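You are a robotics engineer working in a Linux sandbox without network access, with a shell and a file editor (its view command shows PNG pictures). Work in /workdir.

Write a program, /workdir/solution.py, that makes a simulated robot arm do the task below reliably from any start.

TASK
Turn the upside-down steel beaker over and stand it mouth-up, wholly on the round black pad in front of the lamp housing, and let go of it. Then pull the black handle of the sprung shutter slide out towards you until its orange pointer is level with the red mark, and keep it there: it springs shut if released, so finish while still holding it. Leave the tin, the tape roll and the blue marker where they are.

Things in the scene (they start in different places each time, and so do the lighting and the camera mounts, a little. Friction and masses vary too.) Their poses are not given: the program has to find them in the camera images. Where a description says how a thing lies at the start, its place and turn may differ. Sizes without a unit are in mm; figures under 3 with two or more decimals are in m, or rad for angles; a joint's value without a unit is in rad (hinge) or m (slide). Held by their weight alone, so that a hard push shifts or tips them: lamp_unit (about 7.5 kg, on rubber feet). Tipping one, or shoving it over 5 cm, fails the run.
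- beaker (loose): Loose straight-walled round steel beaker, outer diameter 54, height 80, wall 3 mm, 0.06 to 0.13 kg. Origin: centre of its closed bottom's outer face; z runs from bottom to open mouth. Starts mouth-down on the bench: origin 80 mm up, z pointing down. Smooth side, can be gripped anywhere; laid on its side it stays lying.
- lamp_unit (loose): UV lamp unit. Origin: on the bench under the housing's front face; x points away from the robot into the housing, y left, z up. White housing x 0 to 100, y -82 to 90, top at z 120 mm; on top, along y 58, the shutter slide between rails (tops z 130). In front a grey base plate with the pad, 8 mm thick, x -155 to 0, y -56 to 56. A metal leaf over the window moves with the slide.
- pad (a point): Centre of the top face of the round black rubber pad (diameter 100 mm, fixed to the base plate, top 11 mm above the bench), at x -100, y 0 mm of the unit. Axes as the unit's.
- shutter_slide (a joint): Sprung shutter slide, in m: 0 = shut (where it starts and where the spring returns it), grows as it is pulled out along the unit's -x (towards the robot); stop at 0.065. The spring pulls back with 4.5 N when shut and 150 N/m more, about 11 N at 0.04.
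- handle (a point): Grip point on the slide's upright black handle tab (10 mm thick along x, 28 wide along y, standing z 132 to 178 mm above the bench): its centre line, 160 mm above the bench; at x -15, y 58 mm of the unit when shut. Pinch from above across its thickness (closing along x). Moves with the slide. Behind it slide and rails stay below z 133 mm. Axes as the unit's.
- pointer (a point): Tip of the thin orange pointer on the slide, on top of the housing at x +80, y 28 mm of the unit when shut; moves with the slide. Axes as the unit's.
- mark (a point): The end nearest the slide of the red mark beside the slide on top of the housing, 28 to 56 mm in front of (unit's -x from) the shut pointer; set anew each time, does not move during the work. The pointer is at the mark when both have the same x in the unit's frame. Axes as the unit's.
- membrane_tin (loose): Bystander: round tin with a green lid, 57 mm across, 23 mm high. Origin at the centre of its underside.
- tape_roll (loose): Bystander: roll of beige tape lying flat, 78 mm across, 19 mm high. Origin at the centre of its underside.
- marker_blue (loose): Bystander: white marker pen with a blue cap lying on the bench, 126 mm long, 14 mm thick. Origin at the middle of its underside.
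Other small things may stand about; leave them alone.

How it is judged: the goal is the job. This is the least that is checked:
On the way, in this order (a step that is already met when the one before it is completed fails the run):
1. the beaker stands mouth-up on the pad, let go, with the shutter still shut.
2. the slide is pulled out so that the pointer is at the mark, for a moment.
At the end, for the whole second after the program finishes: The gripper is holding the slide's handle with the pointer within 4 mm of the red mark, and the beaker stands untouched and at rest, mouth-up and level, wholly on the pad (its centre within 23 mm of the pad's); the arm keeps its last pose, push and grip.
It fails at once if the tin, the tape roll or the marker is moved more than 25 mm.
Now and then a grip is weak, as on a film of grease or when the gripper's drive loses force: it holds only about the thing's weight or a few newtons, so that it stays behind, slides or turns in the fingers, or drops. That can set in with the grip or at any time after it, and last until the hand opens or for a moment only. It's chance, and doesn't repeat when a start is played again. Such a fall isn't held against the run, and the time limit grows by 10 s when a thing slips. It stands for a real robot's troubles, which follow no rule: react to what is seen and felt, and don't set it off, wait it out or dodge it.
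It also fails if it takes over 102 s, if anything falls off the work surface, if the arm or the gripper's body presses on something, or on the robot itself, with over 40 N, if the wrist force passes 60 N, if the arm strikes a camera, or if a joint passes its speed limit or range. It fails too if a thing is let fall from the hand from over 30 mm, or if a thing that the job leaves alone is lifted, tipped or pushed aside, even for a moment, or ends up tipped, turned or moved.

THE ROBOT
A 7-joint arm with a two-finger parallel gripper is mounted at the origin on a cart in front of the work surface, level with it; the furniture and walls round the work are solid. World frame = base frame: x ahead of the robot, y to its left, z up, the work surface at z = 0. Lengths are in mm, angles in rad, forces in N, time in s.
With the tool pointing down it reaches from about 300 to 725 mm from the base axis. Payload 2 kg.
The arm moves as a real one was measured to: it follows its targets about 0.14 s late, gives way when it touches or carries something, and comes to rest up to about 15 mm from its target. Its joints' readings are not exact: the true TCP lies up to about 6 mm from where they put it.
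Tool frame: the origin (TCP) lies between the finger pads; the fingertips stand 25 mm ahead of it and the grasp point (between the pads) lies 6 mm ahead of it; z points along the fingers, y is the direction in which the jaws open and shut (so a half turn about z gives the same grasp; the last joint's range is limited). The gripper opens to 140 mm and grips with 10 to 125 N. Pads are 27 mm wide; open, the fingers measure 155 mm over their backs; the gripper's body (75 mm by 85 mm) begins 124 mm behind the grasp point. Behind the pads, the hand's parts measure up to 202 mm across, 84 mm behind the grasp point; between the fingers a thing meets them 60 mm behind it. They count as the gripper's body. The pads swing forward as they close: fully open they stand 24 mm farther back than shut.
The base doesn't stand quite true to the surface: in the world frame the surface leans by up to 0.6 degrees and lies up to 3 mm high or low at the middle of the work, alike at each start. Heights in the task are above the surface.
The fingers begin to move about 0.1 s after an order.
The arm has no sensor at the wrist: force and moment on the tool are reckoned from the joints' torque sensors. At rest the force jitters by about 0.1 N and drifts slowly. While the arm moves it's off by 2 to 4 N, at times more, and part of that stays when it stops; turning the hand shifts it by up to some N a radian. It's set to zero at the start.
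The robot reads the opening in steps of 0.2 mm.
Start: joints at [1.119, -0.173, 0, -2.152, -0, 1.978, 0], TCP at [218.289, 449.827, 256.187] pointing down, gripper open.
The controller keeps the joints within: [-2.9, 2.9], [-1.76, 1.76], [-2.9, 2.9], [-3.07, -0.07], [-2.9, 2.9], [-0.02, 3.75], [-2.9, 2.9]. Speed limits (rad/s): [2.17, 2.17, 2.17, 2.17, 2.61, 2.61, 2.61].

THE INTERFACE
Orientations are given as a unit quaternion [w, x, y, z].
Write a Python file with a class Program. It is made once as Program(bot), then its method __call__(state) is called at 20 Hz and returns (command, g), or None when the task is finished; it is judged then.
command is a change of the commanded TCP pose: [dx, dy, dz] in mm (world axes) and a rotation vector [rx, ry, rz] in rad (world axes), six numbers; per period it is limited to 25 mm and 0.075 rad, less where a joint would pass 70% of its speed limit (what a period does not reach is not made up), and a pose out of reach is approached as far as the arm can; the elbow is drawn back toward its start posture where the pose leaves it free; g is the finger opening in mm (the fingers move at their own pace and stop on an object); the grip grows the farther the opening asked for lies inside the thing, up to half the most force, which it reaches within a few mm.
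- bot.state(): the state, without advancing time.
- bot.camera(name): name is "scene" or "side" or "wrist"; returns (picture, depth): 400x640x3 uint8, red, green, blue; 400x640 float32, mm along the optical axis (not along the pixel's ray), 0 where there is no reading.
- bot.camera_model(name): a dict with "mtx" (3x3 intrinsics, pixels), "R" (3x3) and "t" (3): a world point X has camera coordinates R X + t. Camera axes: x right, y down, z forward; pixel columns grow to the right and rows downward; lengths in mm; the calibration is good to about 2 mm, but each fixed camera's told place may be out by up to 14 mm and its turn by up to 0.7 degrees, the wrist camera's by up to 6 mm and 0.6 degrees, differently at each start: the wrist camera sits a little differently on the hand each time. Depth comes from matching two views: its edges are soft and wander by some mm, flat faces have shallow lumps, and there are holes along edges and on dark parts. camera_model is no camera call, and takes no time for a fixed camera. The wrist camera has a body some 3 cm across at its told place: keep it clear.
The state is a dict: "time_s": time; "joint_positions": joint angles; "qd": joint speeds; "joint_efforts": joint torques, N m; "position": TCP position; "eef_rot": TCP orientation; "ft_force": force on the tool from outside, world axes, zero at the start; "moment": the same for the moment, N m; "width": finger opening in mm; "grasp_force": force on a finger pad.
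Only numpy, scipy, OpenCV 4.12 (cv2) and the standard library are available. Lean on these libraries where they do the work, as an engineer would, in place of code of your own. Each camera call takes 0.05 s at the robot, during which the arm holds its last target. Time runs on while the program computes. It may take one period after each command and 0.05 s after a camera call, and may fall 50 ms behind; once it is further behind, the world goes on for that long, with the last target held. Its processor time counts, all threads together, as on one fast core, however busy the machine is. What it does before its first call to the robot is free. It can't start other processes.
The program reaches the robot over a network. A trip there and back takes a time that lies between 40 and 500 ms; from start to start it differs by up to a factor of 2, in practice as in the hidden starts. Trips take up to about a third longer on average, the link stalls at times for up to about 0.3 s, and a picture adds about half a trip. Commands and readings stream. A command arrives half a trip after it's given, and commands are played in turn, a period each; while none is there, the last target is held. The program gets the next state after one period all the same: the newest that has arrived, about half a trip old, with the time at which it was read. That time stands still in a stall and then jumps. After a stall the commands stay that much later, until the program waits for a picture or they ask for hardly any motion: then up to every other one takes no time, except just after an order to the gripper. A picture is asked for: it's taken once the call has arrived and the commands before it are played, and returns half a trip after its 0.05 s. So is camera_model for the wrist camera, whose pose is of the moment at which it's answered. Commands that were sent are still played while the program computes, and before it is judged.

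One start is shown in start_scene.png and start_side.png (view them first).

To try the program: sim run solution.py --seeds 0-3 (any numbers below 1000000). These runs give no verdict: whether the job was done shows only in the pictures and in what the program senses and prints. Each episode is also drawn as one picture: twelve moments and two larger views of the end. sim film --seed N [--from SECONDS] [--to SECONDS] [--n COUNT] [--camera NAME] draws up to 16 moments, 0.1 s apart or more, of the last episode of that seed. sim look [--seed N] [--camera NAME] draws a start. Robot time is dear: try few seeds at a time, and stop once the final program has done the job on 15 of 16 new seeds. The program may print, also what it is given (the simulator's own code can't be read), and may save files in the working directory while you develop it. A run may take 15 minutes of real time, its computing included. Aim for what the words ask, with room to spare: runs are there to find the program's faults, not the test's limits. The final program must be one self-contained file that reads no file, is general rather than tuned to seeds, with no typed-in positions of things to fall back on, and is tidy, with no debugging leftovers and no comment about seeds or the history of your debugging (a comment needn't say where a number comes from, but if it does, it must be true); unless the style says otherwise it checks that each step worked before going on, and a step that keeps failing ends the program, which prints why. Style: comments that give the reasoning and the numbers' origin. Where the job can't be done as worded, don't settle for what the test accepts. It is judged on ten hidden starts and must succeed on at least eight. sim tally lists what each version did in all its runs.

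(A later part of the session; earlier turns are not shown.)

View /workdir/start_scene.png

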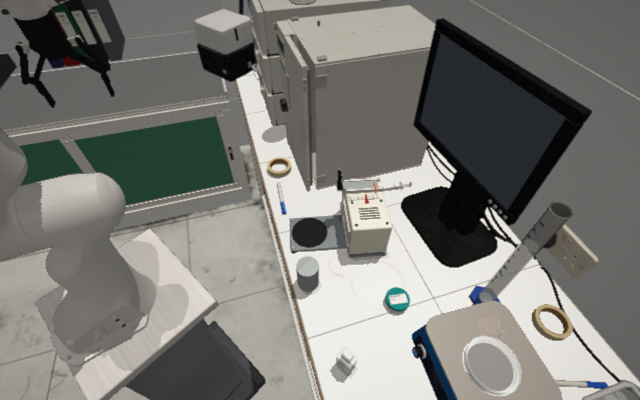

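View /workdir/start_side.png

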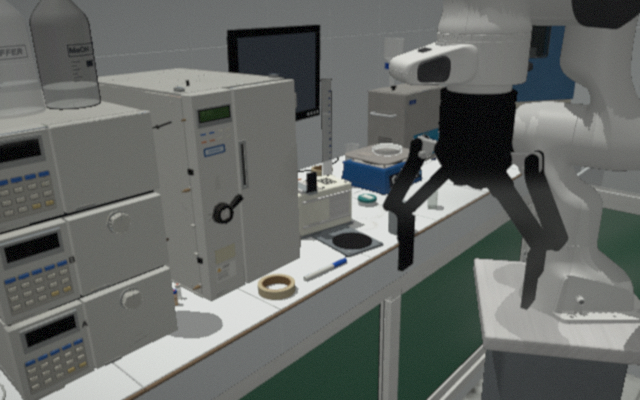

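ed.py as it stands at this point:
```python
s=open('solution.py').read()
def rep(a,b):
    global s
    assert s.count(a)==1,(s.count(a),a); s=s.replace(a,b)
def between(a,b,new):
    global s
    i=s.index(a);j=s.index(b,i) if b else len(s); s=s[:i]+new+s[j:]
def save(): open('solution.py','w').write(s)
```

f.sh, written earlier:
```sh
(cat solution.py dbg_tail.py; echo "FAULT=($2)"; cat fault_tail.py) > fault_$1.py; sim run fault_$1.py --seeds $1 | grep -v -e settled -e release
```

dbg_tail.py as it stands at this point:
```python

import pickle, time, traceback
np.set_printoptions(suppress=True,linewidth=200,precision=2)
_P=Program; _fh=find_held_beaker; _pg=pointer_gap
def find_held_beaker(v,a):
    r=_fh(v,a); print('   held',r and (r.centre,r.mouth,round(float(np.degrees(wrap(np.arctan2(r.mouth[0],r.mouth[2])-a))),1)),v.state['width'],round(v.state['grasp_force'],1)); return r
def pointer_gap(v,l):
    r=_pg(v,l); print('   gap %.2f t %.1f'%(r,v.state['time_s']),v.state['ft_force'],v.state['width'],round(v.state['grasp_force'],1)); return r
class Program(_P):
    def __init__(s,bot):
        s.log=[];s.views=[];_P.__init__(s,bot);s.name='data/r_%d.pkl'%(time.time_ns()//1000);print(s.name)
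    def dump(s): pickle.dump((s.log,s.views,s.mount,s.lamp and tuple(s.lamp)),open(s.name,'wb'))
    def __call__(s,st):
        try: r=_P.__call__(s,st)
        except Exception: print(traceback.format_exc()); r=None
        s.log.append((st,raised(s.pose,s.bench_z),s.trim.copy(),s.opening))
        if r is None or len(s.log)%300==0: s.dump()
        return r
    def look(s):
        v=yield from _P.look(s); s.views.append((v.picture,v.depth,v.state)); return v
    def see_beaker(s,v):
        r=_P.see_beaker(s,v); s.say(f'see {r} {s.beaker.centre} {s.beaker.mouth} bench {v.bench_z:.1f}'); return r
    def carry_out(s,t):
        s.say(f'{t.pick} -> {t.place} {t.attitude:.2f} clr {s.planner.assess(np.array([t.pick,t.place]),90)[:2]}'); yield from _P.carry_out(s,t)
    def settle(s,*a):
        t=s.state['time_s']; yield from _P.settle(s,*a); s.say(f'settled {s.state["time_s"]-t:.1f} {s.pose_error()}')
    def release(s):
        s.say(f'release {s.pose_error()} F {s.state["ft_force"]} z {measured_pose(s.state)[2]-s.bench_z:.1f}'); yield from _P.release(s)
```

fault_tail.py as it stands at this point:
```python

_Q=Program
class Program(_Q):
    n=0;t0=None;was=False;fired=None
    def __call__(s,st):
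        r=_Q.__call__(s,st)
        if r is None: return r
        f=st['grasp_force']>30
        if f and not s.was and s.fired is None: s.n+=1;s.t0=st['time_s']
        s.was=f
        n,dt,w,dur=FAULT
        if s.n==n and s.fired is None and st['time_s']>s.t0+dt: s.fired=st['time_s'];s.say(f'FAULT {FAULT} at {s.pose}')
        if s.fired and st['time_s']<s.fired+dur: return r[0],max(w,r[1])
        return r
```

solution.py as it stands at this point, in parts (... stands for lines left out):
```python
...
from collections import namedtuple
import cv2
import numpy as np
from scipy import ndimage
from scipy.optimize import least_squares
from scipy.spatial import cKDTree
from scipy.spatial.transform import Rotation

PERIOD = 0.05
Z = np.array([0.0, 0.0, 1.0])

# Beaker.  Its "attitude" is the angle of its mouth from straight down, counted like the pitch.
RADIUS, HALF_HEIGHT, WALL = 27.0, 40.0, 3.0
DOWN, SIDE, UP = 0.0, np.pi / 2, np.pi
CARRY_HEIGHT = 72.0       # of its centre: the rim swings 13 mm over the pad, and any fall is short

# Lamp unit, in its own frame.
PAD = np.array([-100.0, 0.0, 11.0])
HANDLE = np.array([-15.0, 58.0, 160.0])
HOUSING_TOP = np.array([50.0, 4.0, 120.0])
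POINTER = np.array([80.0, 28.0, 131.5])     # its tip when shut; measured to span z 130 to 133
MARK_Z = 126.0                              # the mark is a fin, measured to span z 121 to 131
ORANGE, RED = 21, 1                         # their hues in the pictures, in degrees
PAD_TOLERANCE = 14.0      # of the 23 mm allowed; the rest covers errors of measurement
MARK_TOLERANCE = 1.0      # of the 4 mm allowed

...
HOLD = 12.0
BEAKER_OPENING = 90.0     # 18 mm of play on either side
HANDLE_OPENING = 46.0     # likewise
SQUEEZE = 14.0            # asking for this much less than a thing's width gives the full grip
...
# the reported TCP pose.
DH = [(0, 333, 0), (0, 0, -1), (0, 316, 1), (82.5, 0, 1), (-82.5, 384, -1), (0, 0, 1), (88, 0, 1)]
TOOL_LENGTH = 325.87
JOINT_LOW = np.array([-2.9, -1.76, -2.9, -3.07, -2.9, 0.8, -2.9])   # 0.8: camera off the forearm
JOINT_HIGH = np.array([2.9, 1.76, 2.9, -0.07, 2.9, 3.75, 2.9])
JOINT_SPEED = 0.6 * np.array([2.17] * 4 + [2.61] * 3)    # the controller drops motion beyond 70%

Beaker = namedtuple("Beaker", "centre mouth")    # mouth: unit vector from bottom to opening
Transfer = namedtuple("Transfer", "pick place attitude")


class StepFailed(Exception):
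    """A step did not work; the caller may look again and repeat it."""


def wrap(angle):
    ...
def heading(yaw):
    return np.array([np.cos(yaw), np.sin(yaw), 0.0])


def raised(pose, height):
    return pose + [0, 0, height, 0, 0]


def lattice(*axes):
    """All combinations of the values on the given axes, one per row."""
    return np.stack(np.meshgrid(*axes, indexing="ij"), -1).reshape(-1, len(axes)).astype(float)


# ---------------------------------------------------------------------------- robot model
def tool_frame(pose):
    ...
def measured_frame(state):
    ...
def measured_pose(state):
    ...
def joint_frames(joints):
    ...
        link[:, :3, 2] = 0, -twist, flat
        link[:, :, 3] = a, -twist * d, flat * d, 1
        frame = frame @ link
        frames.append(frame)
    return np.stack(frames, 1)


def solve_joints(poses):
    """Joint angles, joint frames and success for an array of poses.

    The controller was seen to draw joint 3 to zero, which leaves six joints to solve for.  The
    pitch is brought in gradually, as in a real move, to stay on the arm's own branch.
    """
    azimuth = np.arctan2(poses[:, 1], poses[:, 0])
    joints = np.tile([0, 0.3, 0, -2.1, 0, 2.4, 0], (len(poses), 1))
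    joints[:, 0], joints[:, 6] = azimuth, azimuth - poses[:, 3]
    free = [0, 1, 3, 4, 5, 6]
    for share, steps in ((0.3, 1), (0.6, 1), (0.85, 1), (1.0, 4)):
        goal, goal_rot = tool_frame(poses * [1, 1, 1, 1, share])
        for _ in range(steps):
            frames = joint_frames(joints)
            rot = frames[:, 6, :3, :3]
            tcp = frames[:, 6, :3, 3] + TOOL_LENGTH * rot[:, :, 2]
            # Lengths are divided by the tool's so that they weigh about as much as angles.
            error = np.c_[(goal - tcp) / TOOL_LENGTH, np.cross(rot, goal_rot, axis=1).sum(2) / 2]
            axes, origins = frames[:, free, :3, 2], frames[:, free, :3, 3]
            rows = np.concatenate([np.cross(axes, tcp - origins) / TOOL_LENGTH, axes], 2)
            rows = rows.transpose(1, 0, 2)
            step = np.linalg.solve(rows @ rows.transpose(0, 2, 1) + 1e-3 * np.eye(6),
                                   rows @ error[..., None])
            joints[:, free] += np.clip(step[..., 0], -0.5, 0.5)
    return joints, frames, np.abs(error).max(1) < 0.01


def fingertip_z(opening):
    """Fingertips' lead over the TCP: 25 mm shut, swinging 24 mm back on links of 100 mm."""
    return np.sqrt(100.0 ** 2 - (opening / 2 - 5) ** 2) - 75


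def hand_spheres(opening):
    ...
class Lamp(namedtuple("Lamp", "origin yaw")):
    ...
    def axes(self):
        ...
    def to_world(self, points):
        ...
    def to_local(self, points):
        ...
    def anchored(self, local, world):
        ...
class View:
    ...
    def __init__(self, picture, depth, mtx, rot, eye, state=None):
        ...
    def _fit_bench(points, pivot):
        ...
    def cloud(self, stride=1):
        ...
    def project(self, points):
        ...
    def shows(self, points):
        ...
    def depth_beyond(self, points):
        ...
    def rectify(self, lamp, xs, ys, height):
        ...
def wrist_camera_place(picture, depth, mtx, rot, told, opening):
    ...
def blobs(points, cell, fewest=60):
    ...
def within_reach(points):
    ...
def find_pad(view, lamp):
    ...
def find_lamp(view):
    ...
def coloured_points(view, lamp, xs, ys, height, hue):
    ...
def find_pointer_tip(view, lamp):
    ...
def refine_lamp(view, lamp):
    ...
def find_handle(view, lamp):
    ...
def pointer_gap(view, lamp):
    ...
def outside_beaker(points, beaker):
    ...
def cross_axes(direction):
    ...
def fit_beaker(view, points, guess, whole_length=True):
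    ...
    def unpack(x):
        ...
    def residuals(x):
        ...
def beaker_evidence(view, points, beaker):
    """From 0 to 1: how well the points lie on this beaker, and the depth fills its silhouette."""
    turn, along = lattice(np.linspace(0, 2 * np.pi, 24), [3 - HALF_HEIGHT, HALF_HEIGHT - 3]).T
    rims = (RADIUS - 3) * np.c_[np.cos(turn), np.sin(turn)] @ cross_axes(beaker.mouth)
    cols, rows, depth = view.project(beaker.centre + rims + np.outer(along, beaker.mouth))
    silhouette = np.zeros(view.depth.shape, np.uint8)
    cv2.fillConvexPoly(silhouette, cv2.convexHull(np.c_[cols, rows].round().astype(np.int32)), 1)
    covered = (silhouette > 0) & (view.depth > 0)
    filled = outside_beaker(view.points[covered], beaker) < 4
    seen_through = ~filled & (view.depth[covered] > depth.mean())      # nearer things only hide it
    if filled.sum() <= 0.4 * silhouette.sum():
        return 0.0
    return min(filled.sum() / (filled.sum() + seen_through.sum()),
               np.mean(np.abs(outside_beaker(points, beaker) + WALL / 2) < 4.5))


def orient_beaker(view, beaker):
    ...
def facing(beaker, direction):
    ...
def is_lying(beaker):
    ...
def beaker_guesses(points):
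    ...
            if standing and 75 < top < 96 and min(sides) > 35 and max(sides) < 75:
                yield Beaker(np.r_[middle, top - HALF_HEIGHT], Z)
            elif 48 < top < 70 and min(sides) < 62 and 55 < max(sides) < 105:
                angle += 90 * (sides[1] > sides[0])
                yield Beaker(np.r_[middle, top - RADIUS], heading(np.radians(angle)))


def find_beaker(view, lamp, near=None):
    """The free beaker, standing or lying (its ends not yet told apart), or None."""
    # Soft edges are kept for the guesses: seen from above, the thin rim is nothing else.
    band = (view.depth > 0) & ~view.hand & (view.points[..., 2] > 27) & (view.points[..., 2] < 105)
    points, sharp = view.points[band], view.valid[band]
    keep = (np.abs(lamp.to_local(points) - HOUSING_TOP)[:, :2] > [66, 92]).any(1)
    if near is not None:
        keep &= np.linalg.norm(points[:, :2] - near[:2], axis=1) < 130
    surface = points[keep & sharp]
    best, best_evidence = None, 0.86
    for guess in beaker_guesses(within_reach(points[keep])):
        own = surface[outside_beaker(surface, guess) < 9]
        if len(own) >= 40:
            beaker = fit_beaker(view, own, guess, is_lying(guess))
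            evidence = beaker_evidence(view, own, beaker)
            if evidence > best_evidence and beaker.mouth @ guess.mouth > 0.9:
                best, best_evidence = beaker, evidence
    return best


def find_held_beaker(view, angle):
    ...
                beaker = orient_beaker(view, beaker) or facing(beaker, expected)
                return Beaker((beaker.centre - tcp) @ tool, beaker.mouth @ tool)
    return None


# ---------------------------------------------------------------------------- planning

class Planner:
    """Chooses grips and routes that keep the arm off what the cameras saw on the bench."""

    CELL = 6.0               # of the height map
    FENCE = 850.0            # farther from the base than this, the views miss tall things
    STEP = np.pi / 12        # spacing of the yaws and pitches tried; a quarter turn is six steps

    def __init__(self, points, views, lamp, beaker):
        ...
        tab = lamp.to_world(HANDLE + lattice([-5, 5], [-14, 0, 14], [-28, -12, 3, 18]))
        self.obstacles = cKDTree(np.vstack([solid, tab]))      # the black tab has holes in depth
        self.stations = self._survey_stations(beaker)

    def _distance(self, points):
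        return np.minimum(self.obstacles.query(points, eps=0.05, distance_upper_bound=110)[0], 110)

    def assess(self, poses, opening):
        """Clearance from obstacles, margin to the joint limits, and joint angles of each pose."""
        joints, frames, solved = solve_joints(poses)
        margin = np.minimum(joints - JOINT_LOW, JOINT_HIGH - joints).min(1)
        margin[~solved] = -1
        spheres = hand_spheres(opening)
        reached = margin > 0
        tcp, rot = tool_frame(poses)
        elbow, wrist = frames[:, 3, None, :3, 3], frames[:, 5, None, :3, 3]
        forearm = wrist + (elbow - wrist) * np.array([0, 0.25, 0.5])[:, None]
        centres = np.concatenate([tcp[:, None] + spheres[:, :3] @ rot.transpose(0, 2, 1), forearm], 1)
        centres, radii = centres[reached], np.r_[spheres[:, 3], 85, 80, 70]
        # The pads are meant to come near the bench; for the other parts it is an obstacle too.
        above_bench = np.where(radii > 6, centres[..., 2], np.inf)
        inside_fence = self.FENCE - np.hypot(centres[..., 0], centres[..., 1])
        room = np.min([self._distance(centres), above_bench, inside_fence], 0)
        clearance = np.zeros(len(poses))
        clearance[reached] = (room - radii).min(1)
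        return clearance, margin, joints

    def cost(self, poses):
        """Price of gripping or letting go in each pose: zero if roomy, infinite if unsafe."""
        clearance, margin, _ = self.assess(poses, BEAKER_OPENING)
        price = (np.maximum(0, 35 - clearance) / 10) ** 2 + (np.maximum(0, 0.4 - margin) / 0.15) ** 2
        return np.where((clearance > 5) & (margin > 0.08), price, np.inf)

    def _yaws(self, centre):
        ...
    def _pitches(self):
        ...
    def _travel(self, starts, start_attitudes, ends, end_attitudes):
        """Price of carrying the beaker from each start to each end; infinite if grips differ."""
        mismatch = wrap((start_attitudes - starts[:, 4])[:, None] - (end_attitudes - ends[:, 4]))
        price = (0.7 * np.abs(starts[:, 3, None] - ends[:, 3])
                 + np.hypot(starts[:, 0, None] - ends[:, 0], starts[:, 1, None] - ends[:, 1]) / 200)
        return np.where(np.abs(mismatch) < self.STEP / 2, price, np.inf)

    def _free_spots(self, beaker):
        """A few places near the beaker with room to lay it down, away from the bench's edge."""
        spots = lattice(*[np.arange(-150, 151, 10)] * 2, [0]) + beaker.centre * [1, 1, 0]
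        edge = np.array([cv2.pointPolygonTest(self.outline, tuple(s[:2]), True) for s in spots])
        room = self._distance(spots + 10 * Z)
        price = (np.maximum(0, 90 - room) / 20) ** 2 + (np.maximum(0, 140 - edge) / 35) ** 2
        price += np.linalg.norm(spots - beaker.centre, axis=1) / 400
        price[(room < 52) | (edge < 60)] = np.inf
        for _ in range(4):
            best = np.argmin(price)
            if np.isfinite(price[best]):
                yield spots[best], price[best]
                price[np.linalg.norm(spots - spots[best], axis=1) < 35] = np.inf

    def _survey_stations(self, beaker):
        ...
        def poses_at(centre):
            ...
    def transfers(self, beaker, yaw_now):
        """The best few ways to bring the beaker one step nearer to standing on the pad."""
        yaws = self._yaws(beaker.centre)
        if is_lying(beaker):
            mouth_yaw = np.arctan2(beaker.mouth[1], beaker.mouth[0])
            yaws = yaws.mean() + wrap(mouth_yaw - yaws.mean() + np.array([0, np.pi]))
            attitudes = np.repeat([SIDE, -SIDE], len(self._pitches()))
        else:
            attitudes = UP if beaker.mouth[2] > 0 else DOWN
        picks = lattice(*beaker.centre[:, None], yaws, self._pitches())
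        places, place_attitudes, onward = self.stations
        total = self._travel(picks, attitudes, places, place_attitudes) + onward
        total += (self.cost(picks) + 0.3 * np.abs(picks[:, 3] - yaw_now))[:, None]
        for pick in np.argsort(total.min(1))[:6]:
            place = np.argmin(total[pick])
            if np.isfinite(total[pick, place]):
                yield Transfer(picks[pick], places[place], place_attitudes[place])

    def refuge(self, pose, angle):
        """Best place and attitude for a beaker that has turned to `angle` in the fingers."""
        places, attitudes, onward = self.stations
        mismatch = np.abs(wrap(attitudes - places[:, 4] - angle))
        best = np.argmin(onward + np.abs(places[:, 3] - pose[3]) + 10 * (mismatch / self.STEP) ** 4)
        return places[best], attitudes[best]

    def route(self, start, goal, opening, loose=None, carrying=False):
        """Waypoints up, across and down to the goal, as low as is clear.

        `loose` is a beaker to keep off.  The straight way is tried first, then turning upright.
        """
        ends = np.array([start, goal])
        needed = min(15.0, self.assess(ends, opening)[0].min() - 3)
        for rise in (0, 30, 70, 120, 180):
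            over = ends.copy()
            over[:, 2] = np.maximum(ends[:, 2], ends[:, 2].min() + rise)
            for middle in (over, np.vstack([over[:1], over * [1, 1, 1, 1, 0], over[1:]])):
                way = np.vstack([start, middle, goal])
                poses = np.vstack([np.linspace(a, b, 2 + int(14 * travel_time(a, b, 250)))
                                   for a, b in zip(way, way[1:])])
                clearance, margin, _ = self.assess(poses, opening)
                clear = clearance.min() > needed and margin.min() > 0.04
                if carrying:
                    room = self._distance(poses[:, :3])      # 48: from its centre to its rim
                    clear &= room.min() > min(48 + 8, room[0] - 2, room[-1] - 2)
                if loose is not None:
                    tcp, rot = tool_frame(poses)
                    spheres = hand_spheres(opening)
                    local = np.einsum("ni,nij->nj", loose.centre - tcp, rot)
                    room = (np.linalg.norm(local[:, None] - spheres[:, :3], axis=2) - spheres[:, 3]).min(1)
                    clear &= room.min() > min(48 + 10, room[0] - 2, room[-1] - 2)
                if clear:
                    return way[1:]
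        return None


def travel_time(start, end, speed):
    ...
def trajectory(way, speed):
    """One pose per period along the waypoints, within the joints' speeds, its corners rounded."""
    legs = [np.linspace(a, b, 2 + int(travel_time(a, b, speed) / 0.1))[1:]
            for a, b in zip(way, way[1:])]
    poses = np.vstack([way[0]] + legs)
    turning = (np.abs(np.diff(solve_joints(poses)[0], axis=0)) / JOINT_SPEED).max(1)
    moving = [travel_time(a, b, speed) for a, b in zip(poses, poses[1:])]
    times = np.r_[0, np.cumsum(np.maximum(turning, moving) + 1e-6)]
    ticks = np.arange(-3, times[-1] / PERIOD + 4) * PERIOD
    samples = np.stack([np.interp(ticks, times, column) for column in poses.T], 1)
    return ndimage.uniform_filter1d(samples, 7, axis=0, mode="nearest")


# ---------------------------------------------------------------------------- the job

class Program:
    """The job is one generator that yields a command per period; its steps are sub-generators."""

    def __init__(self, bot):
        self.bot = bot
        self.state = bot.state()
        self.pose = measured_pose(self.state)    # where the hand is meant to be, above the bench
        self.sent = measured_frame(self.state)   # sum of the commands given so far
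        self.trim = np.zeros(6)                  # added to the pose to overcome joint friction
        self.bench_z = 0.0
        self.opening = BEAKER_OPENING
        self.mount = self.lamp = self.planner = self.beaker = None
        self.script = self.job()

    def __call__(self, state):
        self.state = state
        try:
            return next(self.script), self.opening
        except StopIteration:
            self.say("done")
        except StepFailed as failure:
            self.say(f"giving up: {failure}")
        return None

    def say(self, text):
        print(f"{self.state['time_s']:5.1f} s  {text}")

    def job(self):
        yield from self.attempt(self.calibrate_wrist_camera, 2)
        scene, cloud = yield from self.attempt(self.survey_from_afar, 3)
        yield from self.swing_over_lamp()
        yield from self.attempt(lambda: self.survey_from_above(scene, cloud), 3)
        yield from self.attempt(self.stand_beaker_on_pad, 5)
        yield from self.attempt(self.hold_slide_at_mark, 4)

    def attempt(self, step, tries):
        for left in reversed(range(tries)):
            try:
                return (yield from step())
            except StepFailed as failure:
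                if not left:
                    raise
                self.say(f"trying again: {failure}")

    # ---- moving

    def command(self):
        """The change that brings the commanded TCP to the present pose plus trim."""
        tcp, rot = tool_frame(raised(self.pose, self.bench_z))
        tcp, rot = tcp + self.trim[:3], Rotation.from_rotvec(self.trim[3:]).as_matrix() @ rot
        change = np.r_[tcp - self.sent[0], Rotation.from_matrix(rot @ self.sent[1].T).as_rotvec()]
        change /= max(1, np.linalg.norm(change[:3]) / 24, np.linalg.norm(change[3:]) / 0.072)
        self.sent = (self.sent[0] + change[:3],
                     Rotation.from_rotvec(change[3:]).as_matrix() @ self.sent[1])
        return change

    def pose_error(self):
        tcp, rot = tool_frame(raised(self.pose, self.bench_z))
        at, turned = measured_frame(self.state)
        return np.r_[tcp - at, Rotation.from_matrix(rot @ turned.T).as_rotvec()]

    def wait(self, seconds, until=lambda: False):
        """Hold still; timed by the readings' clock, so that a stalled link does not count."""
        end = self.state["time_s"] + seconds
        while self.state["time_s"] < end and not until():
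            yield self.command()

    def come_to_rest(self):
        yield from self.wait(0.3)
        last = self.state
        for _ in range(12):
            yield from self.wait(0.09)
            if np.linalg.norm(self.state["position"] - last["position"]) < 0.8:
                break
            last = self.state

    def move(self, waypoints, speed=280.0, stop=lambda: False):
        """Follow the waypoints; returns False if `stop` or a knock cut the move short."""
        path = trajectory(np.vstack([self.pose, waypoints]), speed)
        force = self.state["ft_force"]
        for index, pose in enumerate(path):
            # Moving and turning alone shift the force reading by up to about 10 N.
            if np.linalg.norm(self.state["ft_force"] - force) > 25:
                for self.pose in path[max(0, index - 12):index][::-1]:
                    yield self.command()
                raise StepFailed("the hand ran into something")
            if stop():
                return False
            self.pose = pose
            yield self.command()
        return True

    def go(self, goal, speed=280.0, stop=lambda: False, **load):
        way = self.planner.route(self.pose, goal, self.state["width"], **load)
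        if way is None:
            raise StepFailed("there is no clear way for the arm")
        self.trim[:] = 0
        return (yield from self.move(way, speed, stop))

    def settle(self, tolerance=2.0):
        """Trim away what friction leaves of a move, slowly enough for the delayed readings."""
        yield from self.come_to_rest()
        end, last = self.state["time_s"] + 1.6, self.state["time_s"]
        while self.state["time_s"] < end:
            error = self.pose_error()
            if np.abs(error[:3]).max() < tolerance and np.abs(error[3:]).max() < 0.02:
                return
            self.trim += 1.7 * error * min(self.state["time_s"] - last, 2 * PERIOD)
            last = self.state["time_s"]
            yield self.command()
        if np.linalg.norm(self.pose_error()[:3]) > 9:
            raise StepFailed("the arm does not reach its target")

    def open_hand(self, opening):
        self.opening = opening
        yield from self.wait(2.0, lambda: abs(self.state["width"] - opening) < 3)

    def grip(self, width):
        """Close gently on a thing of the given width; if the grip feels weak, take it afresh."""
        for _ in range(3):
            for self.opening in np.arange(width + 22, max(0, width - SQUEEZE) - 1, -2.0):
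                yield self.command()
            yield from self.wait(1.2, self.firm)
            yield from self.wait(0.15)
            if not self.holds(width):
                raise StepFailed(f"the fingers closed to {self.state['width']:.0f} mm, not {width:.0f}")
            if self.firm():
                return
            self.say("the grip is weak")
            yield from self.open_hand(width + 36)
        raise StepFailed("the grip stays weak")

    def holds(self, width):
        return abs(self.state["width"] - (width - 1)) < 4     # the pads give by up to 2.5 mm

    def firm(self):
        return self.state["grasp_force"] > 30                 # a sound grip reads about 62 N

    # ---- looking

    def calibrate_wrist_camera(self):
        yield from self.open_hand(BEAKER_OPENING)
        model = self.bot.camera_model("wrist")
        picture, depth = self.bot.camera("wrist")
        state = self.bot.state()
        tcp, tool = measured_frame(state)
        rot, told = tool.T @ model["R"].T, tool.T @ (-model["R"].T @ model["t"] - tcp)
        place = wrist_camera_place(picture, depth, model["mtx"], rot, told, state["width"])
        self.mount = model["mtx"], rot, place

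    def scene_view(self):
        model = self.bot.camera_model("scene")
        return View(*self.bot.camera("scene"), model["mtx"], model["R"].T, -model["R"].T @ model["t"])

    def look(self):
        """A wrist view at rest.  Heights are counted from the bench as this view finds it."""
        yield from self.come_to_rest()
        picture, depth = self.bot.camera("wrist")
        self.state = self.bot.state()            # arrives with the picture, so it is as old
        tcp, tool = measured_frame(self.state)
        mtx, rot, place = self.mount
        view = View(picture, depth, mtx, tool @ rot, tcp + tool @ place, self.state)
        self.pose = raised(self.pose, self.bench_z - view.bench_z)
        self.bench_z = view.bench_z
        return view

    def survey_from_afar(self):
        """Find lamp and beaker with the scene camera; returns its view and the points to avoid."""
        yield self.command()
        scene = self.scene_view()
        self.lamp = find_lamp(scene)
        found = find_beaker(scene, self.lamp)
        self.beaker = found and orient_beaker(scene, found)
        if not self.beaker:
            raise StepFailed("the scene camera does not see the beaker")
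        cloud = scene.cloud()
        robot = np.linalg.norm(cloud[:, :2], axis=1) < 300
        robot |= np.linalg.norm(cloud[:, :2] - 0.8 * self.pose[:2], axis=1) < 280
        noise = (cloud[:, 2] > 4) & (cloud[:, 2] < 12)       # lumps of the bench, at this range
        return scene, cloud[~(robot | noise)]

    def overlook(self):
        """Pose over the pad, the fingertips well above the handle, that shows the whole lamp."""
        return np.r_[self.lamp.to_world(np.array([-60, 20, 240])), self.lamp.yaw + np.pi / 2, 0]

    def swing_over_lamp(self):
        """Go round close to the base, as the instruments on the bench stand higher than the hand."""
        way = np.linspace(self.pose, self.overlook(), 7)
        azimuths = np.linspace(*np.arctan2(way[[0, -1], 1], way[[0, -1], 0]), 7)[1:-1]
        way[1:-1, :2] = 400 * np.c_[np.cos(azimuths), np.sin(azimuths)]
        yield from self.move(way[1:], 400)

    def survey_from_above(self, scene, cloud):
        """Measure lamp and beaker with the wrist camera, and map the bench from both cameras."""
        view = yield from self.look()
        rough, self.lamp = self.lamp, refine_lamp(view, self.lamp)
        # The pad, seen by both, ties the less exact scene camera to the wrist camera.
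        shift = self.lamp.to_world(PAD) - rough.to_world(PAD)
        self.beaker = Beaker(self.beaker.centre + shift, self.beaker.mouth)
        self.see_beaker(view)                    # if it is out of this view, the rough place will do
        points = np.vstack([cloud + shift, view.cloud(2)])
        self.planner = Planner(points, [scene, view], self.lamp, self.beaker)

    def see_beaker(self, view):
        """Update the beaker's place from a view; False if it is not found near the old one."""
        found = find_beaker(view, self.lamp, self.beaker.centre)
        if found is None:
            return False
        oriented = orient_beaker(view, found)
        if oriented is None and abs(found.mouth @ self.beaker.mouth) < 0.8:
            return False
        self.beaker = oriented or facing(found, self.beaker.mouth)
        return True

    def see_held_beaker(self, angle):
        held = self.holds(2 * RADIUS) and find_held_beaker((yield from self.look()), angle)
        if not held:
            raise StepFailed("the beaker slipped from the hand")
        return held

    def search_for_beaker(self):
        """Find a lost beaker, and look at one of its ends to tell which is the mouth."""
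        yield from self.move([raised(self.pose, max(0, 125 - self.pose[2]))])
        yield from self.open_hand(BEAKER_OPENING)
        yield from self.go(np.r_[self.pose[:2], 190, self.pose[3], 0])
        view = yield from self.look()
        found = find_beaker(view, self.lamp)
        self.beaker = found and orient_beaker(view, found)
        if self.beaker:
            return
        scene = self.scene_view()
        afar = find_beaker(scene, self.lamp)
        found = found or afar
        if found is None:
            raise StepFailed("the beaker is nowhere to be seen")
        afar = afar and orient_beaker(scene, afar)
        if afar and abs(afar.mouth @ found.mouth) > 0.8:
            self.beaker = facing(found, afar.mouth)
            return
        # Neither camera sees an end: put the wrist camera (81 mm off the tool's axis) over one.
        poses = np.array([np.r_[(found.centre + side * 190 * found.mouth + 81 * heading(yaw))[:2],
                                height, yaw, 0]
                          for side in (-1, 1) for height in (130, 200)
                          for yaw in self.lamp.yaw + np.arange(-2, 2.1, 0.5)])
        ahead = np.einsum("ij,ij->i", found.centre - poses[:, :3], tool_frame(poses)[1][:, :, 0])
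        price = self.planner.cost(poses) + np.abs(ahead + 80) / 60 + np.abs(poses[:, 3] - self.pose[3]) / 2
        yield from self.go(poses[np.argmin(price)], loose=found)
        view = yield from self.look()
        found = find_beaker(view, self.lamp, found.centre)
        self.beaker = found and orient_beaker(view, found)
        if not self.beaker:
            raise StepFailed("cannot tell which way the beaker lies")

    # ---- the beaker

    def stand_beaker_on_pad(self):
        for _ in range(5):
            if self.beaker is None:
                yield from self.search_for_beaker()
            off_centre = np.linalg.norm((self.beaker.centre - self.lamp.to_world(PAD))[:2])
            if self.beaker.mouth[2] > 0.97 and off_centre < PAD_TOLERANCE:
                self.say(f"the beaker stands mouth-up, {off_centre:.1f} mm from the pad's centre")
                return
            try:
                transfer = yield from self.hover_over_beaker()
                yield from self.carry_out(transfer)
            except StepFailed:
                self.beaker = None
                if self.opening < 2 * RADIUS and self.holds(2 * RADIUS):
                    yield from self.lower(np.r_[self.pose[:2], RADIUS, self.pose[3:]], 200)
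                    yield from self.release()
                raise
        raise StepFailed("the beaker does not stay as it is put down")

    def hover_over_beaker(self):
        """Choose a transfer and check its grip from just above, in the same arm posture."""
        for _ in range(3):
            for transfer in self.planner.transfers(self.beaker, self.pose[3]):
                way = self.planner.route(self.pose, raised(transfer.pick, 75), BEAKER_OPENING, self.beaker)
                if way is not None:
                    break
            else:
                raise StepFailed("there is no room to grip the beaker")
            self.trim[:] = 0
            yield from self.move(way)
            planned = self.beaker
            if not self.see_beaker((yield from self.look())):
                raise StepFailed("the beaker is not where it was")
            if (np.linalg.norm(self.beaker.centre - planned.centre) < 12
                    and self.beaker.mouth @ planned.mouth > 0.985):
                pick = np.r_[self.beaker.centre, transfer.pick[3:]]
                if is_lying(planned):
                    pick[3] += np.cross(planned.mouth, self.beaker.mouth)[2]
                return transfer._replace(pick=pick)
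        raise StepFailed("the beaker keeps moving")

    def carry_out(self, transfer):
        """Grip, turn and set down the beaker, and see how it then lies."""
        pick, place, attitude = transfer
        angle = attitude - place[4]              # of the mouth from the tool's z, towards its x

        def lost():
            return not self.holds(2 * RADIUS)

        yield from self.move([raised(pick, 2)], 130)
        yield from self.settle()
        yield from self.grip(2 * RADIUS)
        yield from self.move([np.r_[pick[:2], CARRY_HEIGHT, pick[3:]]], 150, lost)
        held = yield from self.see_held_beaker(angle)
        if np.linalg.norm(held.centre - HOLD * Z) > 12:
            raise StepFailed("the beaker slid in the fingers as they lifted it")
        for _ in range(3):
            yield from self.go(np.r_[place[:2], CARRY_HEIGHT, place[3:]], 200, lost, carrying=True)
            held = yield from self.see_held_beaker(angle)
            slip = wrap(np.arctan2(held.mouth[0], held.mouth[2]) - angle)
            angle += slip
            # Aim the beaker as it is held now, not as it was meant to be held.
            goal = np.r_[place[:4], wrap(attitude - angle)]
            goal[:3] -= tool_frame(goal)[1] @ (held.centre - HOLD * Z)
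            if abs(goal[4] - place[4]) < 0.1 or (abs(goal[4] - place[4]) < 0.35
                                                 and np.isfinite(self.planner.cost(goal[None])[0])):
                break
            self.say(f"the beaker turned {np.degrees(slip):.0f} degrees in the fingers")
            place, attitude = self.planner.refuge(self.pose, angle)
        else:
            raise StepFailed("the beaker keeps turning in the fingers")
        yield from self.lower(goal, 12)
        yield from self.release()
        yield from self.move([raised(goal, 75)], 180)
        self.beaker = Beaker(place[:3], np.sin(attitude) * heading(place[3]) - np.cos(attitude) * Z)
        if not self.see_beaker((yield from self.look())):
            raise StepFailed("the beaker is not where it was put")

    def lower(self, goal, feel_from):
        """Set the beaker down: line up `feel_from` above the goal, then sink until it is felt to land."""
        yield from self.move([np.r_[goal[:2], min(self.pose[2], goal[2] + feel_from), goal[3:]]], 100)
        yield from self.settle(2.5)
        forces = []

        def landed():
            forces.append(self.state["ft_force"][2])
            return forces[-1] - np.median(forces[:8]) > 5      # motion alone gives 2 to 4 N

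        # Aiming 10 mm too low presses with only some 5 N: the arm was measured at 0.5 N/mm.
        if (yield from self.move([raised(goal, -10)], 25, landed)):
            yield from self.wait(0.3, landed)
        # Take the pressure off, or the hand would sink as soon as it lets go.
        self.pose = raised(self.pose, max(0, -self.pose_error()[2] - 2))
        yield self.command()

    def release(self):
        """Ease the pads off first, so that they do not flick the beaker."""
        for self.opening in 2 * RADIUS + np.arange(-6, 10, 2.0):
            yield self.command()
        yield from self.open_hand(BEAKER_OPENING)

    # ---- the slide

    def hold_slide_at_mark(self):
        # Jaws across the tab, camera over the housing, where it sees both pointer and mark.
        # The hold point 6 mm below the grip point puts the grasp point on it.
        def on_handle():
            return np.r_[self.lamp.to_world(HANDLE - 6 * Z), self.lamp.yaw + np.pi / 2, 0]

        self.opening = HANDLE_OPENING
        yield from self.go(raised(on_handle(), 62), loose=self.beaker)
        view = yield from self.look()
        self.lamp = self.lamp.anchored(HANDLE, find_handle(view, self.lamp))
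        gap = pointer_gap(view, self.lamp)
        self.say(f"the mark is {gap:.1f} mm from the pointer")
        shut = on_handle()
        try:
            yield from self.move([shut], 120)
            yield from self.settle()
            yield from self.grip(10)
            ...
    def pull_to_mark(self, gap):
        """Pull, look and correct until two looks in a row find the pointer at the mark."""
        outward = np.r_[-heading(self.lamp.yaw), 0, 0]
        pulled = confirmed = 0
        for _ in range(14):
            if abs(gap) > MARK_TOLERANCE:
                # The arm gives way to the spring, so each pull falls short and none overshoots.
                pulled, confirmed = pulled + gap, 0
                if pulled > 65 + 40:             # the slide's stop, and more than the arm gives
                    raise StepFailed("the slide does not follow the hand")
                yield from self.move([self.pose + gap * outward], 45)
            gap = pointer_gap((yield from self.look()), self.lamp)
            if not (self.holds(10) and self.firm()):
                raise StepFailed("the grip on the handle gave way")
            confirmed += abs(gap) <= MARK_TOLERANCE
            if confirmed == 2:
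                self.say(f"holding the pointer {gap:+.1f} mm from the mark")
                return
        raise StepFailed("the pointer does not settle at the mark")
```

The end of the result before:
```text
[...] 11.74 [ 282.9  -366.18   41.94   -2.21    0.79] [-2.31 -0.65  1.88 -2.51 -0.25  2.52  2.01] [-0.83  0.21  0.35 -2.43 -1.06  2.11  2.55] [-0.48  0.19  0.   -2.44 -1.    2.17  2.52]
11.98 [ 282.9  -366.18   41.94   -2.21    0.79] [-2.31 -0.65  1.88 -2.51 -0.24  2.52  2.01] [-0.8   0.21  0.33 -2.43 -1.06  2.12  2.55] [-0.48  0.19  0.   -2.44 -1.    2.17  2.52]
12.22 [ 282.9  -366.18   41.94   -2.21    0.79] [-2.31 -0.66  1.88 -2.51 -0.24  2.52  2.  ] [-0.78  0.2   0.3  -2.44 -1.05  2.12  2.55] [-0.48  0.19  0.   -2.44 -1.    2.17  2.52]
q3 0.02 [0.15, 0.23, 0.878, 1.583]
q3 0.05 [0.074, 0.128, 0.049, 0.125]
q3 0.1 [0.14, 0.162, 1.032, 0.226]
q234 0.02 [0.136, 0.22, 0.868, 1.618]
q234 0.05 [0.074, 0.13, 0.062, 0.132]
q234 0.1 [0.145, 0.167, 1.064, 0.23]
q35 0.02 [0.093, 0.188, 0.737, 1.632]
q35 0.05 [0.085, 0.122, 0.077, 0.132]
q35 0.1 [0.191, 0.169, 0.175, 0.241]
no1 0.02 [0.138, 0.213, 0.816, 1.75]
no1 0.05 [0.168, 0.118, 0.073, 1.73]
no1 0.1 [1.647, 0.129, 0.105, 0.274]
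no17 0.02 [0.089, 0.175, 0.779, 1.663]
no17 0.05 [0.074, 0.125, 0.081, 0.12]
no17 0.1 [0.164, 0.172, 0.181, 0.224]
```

```bash
cd /workdir; python3 - <<'E'
from ed import *
between('def solve_joints','def fingertip_z','''def linearise(frames, goal, goal_rot):
    """Jacobians (n, 6, 7) and what is left to go to the goals (n, 6), in m and rad."""
    rot, axes, origins = frames[:, 6, :3, :3], frames[:, :, :3, 2], frames[:, :, :3, 3]
    tcp = origins[:, 6] + TOOL_LENGTH * rot[:, :, 2]
    error = np.c_[(goal - tcp) / 1000, np.cross(rot, goal_rot, axis=1).sum(2) / 2]
    columns = np.concatenate([np.cross(axes, tcp[:, None] - origins) / 1000, axes], 2)
    return columns.transpose(0, 2, 1), error


def solve_joints(poses):
    """Joint angles in which the arm comes to rest in each pose; nan where it cannot.

    The controller draws joint 3 to zero, which leaves six joints to solve for.  The pitch is
    brought in gradually, as in a real move, to stay on the arm's own branch.
    """
    azimuth = np.arctan2(poses[:, 1], poses[:, 0])
    joints = np.tile([0, 0.3, 0, -2.1, 0, 2.4, 0], (len(poses), 1))
    joints[:, 0], joints[:, 6] = azimuth, azimuth - poses[:, 3]
    for share, steps in ((0.3, 1), (0.6, 1), (0.85, 1), (1.0, 4)):
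        goal = tool_frame(poses * [1, 1, 1, 1, share])
        for _ in range(steps):
            jacobian, error = linearise(joint_frames(joints), *goal)
            jacobian[:, :, 2] = 0
            transposed = jacobian.transpose(0, 2, 1)
            step = np.linalg.solve(transposed @ jacobian + 2e-4 * np.eye(7), transposed @ error[..., None])
            joints += np.clip(step[..., 0], -0.5, 0.5)
    joints[np.abs(error).max(1) > 0.004] = np.nan
    return joints


def travel_time(start, end, speed):
    """Time for a straight move at the given speed, turning by 1.3 rad/s and tilting by 0.8."""
    change = end - start
    return max(np.linalg.norm(change[:3]) / speed, np.hypot(change[3] / 1.3, change[4] / 0.8))


def rehearse(way, joints, speed):
    """Poses, joint angles and times along waypoints, slowed where a joint would be too fast.

    Fitted to logged moves: the controller takes the smallest joint step that does the job, and
    uses the spare freedom to draw joint 3 towards zero at a rate of 1/s.
    """
    legs = [np.linspace(a, b, 2 + int(travel_time(a, b, speed) / 0.08))[1:] for a, b in zip(way, way[1:])]
    poses = np.vstack([way[0]] + legs)
    postures, times = [joints], [0.0]
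    for before, after, tcp, rot in zip(poses, poses[1:], *tool_frame(poses[1:])):
        (jacobian,), (error,) = linearise(joint_frames(joints[None]), tcp[None], rot[None])
        inverse = np.linalg.pinv(jacobian)
        step = inverse @ error
        duration = max(travel_time(before, after, speed), np.max(np.abs(step) / JOINT_SPEED), 1e-6)
        joints = joints + step - (np.eye(7) - inverse @ jacobian)[2] * joints[2] * duration
        postures.append(joints)
        times.append(times[-1] + duration)
    return poses, np.array(postures), np.array(times)


def trajectory(way, joints, speed):
    """One pose per period along the waypoints, with starts, stops and corners smoothed."""
    poses, _, times = rehearse(way, joints, speed)
    ticks = np.arange(-3, times[-1] / PERIOD + 4) * PERIOD
    samples = np.stack([np.interp(ticks, times, column) for column in poses.T], 1)
    return ndimage.uniform_filter1d(samples, 7, axis=0, mode="nearest")


''')
rep('''    def assess(self, poses, opening):
        """Clearance from obstacles, margin to the joint limits, and joint angles of each pose."""
        joints, frames, solved = solve_joints(poses)
        margin = np.minimum(joints - JOINT_LOW, JOINT_HIGH - joints).min(1)
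        margin[~solved] = -1
''','''    def assess(self, poses, joints, opening):
        """Clearance from obstacles and margin to the joint limits in each pose."""
        margin = np.nan_to_num(np.minimum(joints - JOINT_LOW, JOINT_HIGH - joints).min(1), nan=-1)
        frames = joint_frames(joints)
''')
rep('''        clearance, margin, _ = self.assess(poses, BEAKER_OPENING)
        price = (np.maximum(0, 35 - clearance) / 10) ** 2 + (np.maximum(0, 0.4 - margin) / 0.15) ** 2
''','''        joints = solve_joints(poses)
        clearance, margin = self.assess(poses, joints, BEAKER_OPENING)
        # With the upper arm near upright (joint 2 near zero) the elbow swings about.
        price = shortfall(clearance, 35, 10) + shortfall(margin, 0.4, 0.15) + shortfall(joints[:, 1], 0.3, 0.2)
''')
rep("(np.maximum(0, 90 - room) / 20) ** 2 + (np.maximum(0, 140 - edge) / 35) ** 2","shortfall(room, 90, 20) + shortfall(edge, 140, 35)")
rep("class Planner:",'''def shortfall(value, wanted, scale):
    """A price that is zero down to the wanted value, and one at `scale` below it."""
    return (np.maximum(0, wanted - value) / scale) ** 2


class Planner:''')
rep("0.7 * np.abs(starts","1.2 * np.abs(starts")
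rep("0.3 * np.abs(picks","0.5 * np.abs(picks")
between('    def route(','# ---------------------------------------------------------------------------- the job','''    def route(self, start, goal, joints, opening, loose=None, carrying=False):
        """Waypoints up, across and down to the goal, as low as is clear; None if there are none.

        `loose` is a beaker to keep off.  The straight way is tried first, then turning upright.
        """
        def kept(room, wanted):
            """Is there room all along, or at least as much as at the ends?"""
            return room.min() > min(wanted, room[0] - 3, room[-1] - 3)

        ends, spheres = np.array([start, goal]), hand_spheres(opening)
        for rise in (0, 30, 70, 120, 180):
            over = ends.copy()
            over[:, 2] = np.maximum(ends[:, 2], ends[:, 2].min() + rise)
            for middle in (over, np.vstack([over[:1], over * [1, 1, 1, 1, 0], over[1:]])):
                way = np.vstack([start, middle, goal])
                poses, postures, _ = rehearse(way, joints, SPEED)
                # Towards a quarter turn of joint 3 the controller no longer gets the elbow back.
                if np.abs(postures[:, 2]).max() > max(0.85, abs(joints[2]) + 0.05):
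                    continue
                clearance, margin = self.assess(poses, postures, opening)
                clear = kept(clearance, 18) and margin.min() > 0.04
                if carrying:
                    clear &= kept(self._distance(poses[:, :3]) - RIM_REACH, 8)
                if loose is not None:
                    tcp, rot = tool_frame(poses)
                    local = np.einsum("ni,nij->nj", loose.centre - tcp, rot)
                    room = np.linalg.norm(local[:, None] - spheres[:, :3], axis=2) - spheres[:, 3]
                    clear &= kept(room.min(1) - RIM_REACH, 10)
                if clear:
                    return way[1:]
        return None

    def can_carry(self, transfer):
        start, goal = at_height(transfer.pick, CARRY_HEIGHT), at_height(transfer.place, CARRY_HEIGHT)
        return self.route(start, goal, solve_joints(start[None])[0], 2 * RADIUS, carrying=True) is not None


''')
rep("DOWN, SIDE, UP =","RIM_REACH = np.hypot(RADIUS, HALF_HEIGHT)\nDOWN, SIDE, UP =")
rep("\nBeaker = namedtuple","SPEED = 280.0             # of the hand in free moves\n\nBeaker = namedtuple")
rep("def lattice","def at_height(pose, height):\n    return np.r_[pose[:2], height, pose[3:]]\n\n\ndef lattice")
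rep("def move(self, waypoints, speed=280.0","def move(self, waypoints, speed=SPEED")
rep("trajectory(np.vstack([self.pose, waypoints]), speed)",'trajectory(np.vstack([self.pose, waypoints]), self.state["joint_positions"], speed)')
between("    def go(self","        if way is None",'''    def route_to(self, goal, **load):
        return self.planner.route(self.pose, goal, self.state["joint_positions"], self.state["width"], **load)

    def go(self, goal, speed=SPEED, stop=lambda: False, **load):
        way = self.route_to(goal, **load)
''')
rep('''                way = self.planner.route(self.pose, raised(transfer.pick, 75), BEAKER_OPENING, self.beaker)
                if way is not None:''','''                way = self.route_to(raised(transfer.pick, HOVER), loose=self.beaker)
                if way is not None and self.planner.can_carry(transfer):''')
rep("SQUEEZE =","HOVER = 75.0              # above the grip, the open fingers clear the standing beaker\nSQUEEZE =")
rep("np.r_[pick[:2], CARRY_HEIGHT, pick[3:]]","at_height(pick, CARRY_HEIGHT)")
rep("np.r_[place[:2], CARRY_HEIGHT, place[3:]]","at_height(place, CARRY_HEIGHT)")
rep('''HOLD * Z) > 12:
            raise StepFailed("the beaker slid in the fingers as they lifted it")''','''HOLD * Z) > 12 or not self.firm():
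            raise StepFailed("the grip gave way as it lifted the beaker")''')
rep('''        yield from self.lower(goal, 12)
        yield from self.release()
        yield from self.move([raised(goal, 75)], 180)
''','''        yield from self.move([raised(goal, 12)], 100)
        yield from self.settle(2.5)
        yield from self.set_down(goal[2])
        yield from self.move([raised(goal, HOVER)], 180)
''')
rep('''                if self.opening < 2 * RADIUS and self.holds(2 * RADIUS):
                    yield from self.lower(np.r_[self.pose[:2], RADIUS, self.pose[3:]], 200)
                    yield from self.release()
''','''                yield from self.come_to_rest()
                if self.state["width"] > self.opening + 4:       # it is still between the fingers
                    yield from self.set_down(RADIUS)
''')
between('    def lower(','    # ---- the slide','''    def set_down(self, height):
        """Sink until the beaker is felt to land, expected at the given height, and let go."""
        forces = []

        def landed():
            forces.append(self.state["ft_force"][2])
            gone = self.state["width"] < self.opening + 4
            return gone or forces[-1] - np.median(forces[:8]) > 5     # motion alone gives 2 to 4 N

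        # Aiming 10 mm too low presses with only some 5 N: the arm was measured at 0.5 N/mm.
        if (yield from self.move([at_height(self.pose, height - 10)], 25, landed)):
            yield from self.wait(0.3, landed)
        if self.state["width"] < self.opening + 4:
            raise StepFailed("the beaker slipped from the hand as it was set down")
        # Take the pressure off, or the hand would sink as soon as it lets go.
        self.pose = raised(self.pose, max(0, -self.pose_error()[2] - 2))
        # Ease the pads off, so that they do not flick the beaker.
        for self.opening in 2 * RADIUS + np.arange(-8, 10, 2.0):
            yield self.command()
        yield from self.open_hand(BEAKER_OPENING)

''')
# perception
rep('''def find_beaker(view, lamp, near=None):
    """The free beaker, standing or lying (its ends not yet told apart), or None."""''','''def find_beaker(view, lamp, expected=None):
    """The free beaker (its ends not yet told apart), near where it is expected if it is; or None."""''')
between("    if near is not None:\n","        own = surface",'''    if expected is not None:
        keep &= np.linalg.norm((points - expected.centre)[:, :2], axis=1) < 130
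    points, surface = within_reach(points[keep]), within_reach(points[keep & sharp])
    best, best_evidence = None, 0.86
    for guess in [*beaker_guesses(points), *beaker_guesses(surface), *filter(None, [expected])]:
''')
rep('''            beaker = fit_beaker(view, own, guess, is_lying(guess))
''','''            beaker = fit_beaker(view, own, guess, is_lying(guess))
            own = surface[outside_beaker(surface, beaker) < 9]
''')
rep("    if filled.sum() <= 0.4 * silhouette.sum():","    if filled.sum() <= 0.4 * silhouette.sum() or not len(points):")
rep("best, best_evidence = beaker, evidence","best, best_evidence = beaker, evidence + 0.02     # later guesses must be clearly better")
rep("find_beaker(view, self.lamp, self.beaker.centre)","find_beaker(view, self.lamp, self.beaker)")
rep('''        yield from self.attempt(lambda: self.survey_from_above(scene, cloud), 3)
''','''        rough = self.lamp
        view = yield from self.attempt(self.measure_lamp, 3)
        # The pad, seen by both, ties the less exact scene camera to the wrist camera.
        shift = self.lamp.to_world(PAD) - rough.to_world(PAD)
        self.beaker = Beaker(self.beaker.centre + shift, self.beaker.mouth)
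        yield from self.map_bench([cloud + shift, view.cloud(2)], [scene, view])
''')
between('    def survey_from_above','    def see_beaker','''    def measure_lamp(self):
        view = yield from self.look()
        self.lamp = refine_lamp(view, self.lamp)
        return view

    def over(self, point):
        """Pose that shows a point from high above, the picture's long side along the bench."""
        return np.r_[(point + 40 * heading(self.lamp.yaw))[:2], SURVEY_HEIGHT, self.lamp.yaw, 0]

    def map_bench(self, clouds, views):
        """Add a view of the beaker's surroundings to those given, and set up the planner."""
        yield from self.move([self.over(self.beaker.centre)])
        view = yield from self.look()
        if not self.see_beaker(view):
            raise StepFailed("the wrist camera does not see the beaker")
        self.planner = Planner(np.vstack(clouds + [view.cloud(2)]), views + [view], self.lamp, self.beaker)

''')
rep('''"""Pose over the pad, the fingertips well above the handle, that shows the whole lamp."""
        return np.r_[self.lamp.to_world(np.array([-60, 20, 240])),''','''"""Pose from which the fingers hide neither pad nor pointer."""
        return np.r_[self.lamp.to_world(np.array([-60, 20, SURVEY_HEIGHT])),''')
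rep("SQUEEZE =","SURVEY_HEIGHT = 240.0     # the fingertips pass 50 mm over the handle\nSQUEEZE =")
between('    def search_for_beaker','    # ---- the beaker','''    def search_for_beaker(self):
        """Find a lost beaker: from just above where the hand is, then from higher up."""
        yield from self.move([at_height(self.pose, max(self.pose[2], PAD[2] + HALF_HEIGHT + HOVER))])
        yield from self.come_to_rest()
        yield from self.open_hand(BEAKER_OPENING)
        for viewpoint in (None, self.over(self.pose[:3]), self.overlook()):
            if viewpoint is not None:
                yield from self.go(viewpoint)
            view = yield from self.look()
            found = find_beaker(view, self.lamp)
            if found:
                break
        else:
            view = self.scene_view()
            found = find_beaker(view, self.lamp)
            if not found:
                raise StepFailed("the beaker is nowhere to be seen")
        self.beaker = orient_beaker(view, found) or (yield from self.look_for_mouth(found))

    def look_for_mouth(self, beaker):
        """Tell the beaker's ends apart with the scene camera, or else from above one of them."""
        view = self.scene_view()
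        seen = find_beaker(view, self.lamp, beaker)
        seen = seen and orient_beaker(view, seen)
        if not seen:
            # The camera, 81 mm off the tool's axis, goes far enough out to see a lying end at 25 degrees.
            reach = 190 * is_lying(beaker)
            poses = np.array([np.r_[(beaker.centre + side * reach * beaker.mouth + 81 * heading(yaw))[:2],
                                    height, yaw, 0]
                              for side in (-1, 1) for height in (135, 200)
                              for yaw in self.lamp.yaw + np.arange(-2, 2.1, 0.25)])
            # The beaker should lie to the camera's side, not behind the fingers.
            ahead = np.einsum("ij,ij->i", beaker.centre - poses[:, :3], tool_frame(poses)[1][:, :, 0])
            price = self.planner.cost(poses) + ((ahead + 81) / 40) ** 2 + np.abs(poses[:, 3] - self.pose[3])
            yield from self.go(poses[np.argmin(price)], loose=beaker)
            view = yield from self.look()
            seen = find_beaker(view, self.lamp, beaker)
            seen = seen and orient_beaker(view, seen)
        if not seen:
            raise StepFailed("cannot tell which end of the beaker is open")
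        return facing(beaker, seen.mouth)

''')
rep('''        self.pose = raised(self.pose, self.bench_z - view.bench_z)
        self.bench_z = view.bench_z
''','''        self.pose = raised(self.pose, self.bench_z - view.bench_z)
        self.bench_z = view.bench_z
        if np.linalg.norm(self.pose_error()[:3]) > 22 and not self.holds(TAB):
            # More than friction explains: the controller dropped some motion, so count from here.
            self.sent, self.trim = (tcp, tool), np.zeros(6)
            self.pose = raised(measured_pose(self.state), -self.bench_z)
''')
import ed
ed.s=ed.s.replace("self.grip(10)","self.grip(TAB)").replace("self.holds(10)","self.holds(TAB)")
rep("HOUSING_TOP = ","TAB = 10.0                                  # thickness of the handle\nHOUSING_TOP = ")
save()
t=open('dbg_tail.py').read()
t=t.replace("s.planner.assess(np.array([t.pick,t.place]),90)[:2]","s.planner.assess(np.array([t.pick,t.place]),solve_joints(np.array([t.pick,t.place])),90)")
t=t.replace("        if r is None or len","""        if r is None and s.planner:
            Q=np.array([l[0]['joint_positions'] for l in s.log[110:]]);print('max q3',abs(Q[:,2]).max().round(2),'margin',np.minimum(Q-JOINT_LOW,JOINT_HIGH-Q).min().round(2))
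        if r is None or len""")
open('dbg_tail.py','w').write(t)
t=open('fault_tail.py').read()
t=t.replace("f=st['grasp_force']>30","f=r[1]<41 and (s.was or st['grasp_force']>30)")
open('fault_tail.py','w').write(t)
E
mkdir -p old; mv data/r_* old; sh f.sh 6 2,4.0,62,.4;  sh f.sh 7 3,1.6,60,.8
```

```text
seed 6: ran (8.32 s, 0.12 s of it while the program computed)
  peaks (forces smoothed over 0.04 s; joint_speed as a share of its limit): {'wrist_N': 2.58, 'joint_speed': 0.35}
  printed:
    data/r_1799218261176101.pkl
      6.8 s  see True [ 288.23 -364.55   40.17] [ 0. -0. -1.] bench 1.1
    Traceback (most recent call last):
      File "/workdir/fault_6.py", line 1186, in __call__
        try: r=_P.__call__(s,st)
               ~~~~~~~~~~~^^^^^^
      File "/workdir/fault_6.py", line 760, in __call__
        return next(self.script), self.opening
               ~~~~^^^^^^^^^^^^^
      File "/workdir/fault_6.py", line 779, in job
        yield from self.map_bench([cloud + shift, view.cloud(2)], [scene, view])
      File "/workdir/fault_6.py", line 962, in map_bench
        self.planner = Planner(np.vstack(clouds + [view.cloud(2)]), views + [view], self.lamp, self.beaker)
                       ~~~~~~~^^^^^^^^^^^^^^^^^^^^^^^^^^^^^^^^^^^^^^^^^^^^^^^^^^^^^^^^^^^^^^^^^^^^^^^^^^^^^
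      File "/workdir/fault_6.py", line 594, in __init__
        self.stations = self._survey_stations(beaker)
                        ~~~~~~~~~~~~~~~~~~~~~^^^^^^^^
      File "/workdir/fault_6.py", line 660, in _survey_stations
        on_pad, pad_price = poses_at(self.lamp.to_world(PAD) + HALF_HEIGHT * Z)
                            ~~~~~~~~^^^^^^^^^^^^^^^^^^^^^^^^^^^^^^^^^^^^^^^^^^^
      File "/workdir/fault_6.py", line 657, in poses_at
        return poses, self.cost(poses)
                      ~~~~~~~~~^^^^^^^
      File "/workdir/fault_6.py", line 621, in cost
        clearance, margin = self.assess(poses, joints, BEAKER_OPENING)
        ^^^^^^^^^^^^^^^^^
    ValueError: too many values to unpack (expected 2)
seed 6 drawn, picture: /workdir/pics/film_19_6.png
1 run
seed 7: ran (8.54 s, 0.14 s of it while the program computed)
  peaks (forces smoothed over 0.04 s; joint_speed as a share of its limit): {'wrist_N': 2.6, 'joint_speed': 0.33}
  printed:
    data/r_1799218279616649.pkl
      7.0 s  see True [ 375.09 -430.06   40.39] [ 0. -0. -1.] bench -0.2
    Traceback (most recent call last):
      File "/workdir/fault_7.py", line 1186, in __call__
        try: r=_P.__call__(s,st)
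               ~~~~~~~~~~~^^^^^^
      File "/workdir/fault_7.py", line 760, in __call__
        return next(self.script), self.opening
               ~~~~^^^^^^^^^^^^^
      File "/workdir/fault_7.py", line 779, in job
        yield from self.map_bench([cloud + shift, view.cloud(2)], [scene, view])
      File "/workdir/fault_7.py", line 962, in map_bench
        self.planner = Planner(np.vstack(clouds + [view.cloud(2)]), views + [view], self.lamp, self.beaker)
                       ~~~~~~~^^^^^^^^^^^^^^^^^^^^^^^^^^^^^^^^^^^^^^^^^^^^^^^^^^^^^^^^^^^^^^^^^^^^^^^^^^^^^
      File "/workdir/fault_7.py", line 594, in __init__
        self.stations = self._survey_stations(beaker)
                        ~~~~~~~~~~~~~~~~~~~~~^^^^^^^^
      File "/workdir/fault_7.py", line 660, in _survey_stations
        on_pad, pad_price = poses_at(self.lamp.to_world(PAD) + HALF_HEIGHT * Z)
                            ~~~~~~~~^^^^^^^^^^^^^^^^^^^^^^^^^^^^^^^^^^^^^^^^^^^
      File "/workdir/fault_7.py", line 657, in poses_at
        return poses, self.cost(poses)
                      ~~~~~~~~~^^^^^^^
      File "/workdir/fault_7.py", line 621, in cost
        clearance, margin = self.assess(poses, joints, BEAKER_OPENING)
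        ^^^^^^^^^^^^^^^^^
    ValueError: too many values to unpack (expected 2)
seed 7 drawn, picture: /workdir/pics/film_20_7.png
1 run
```

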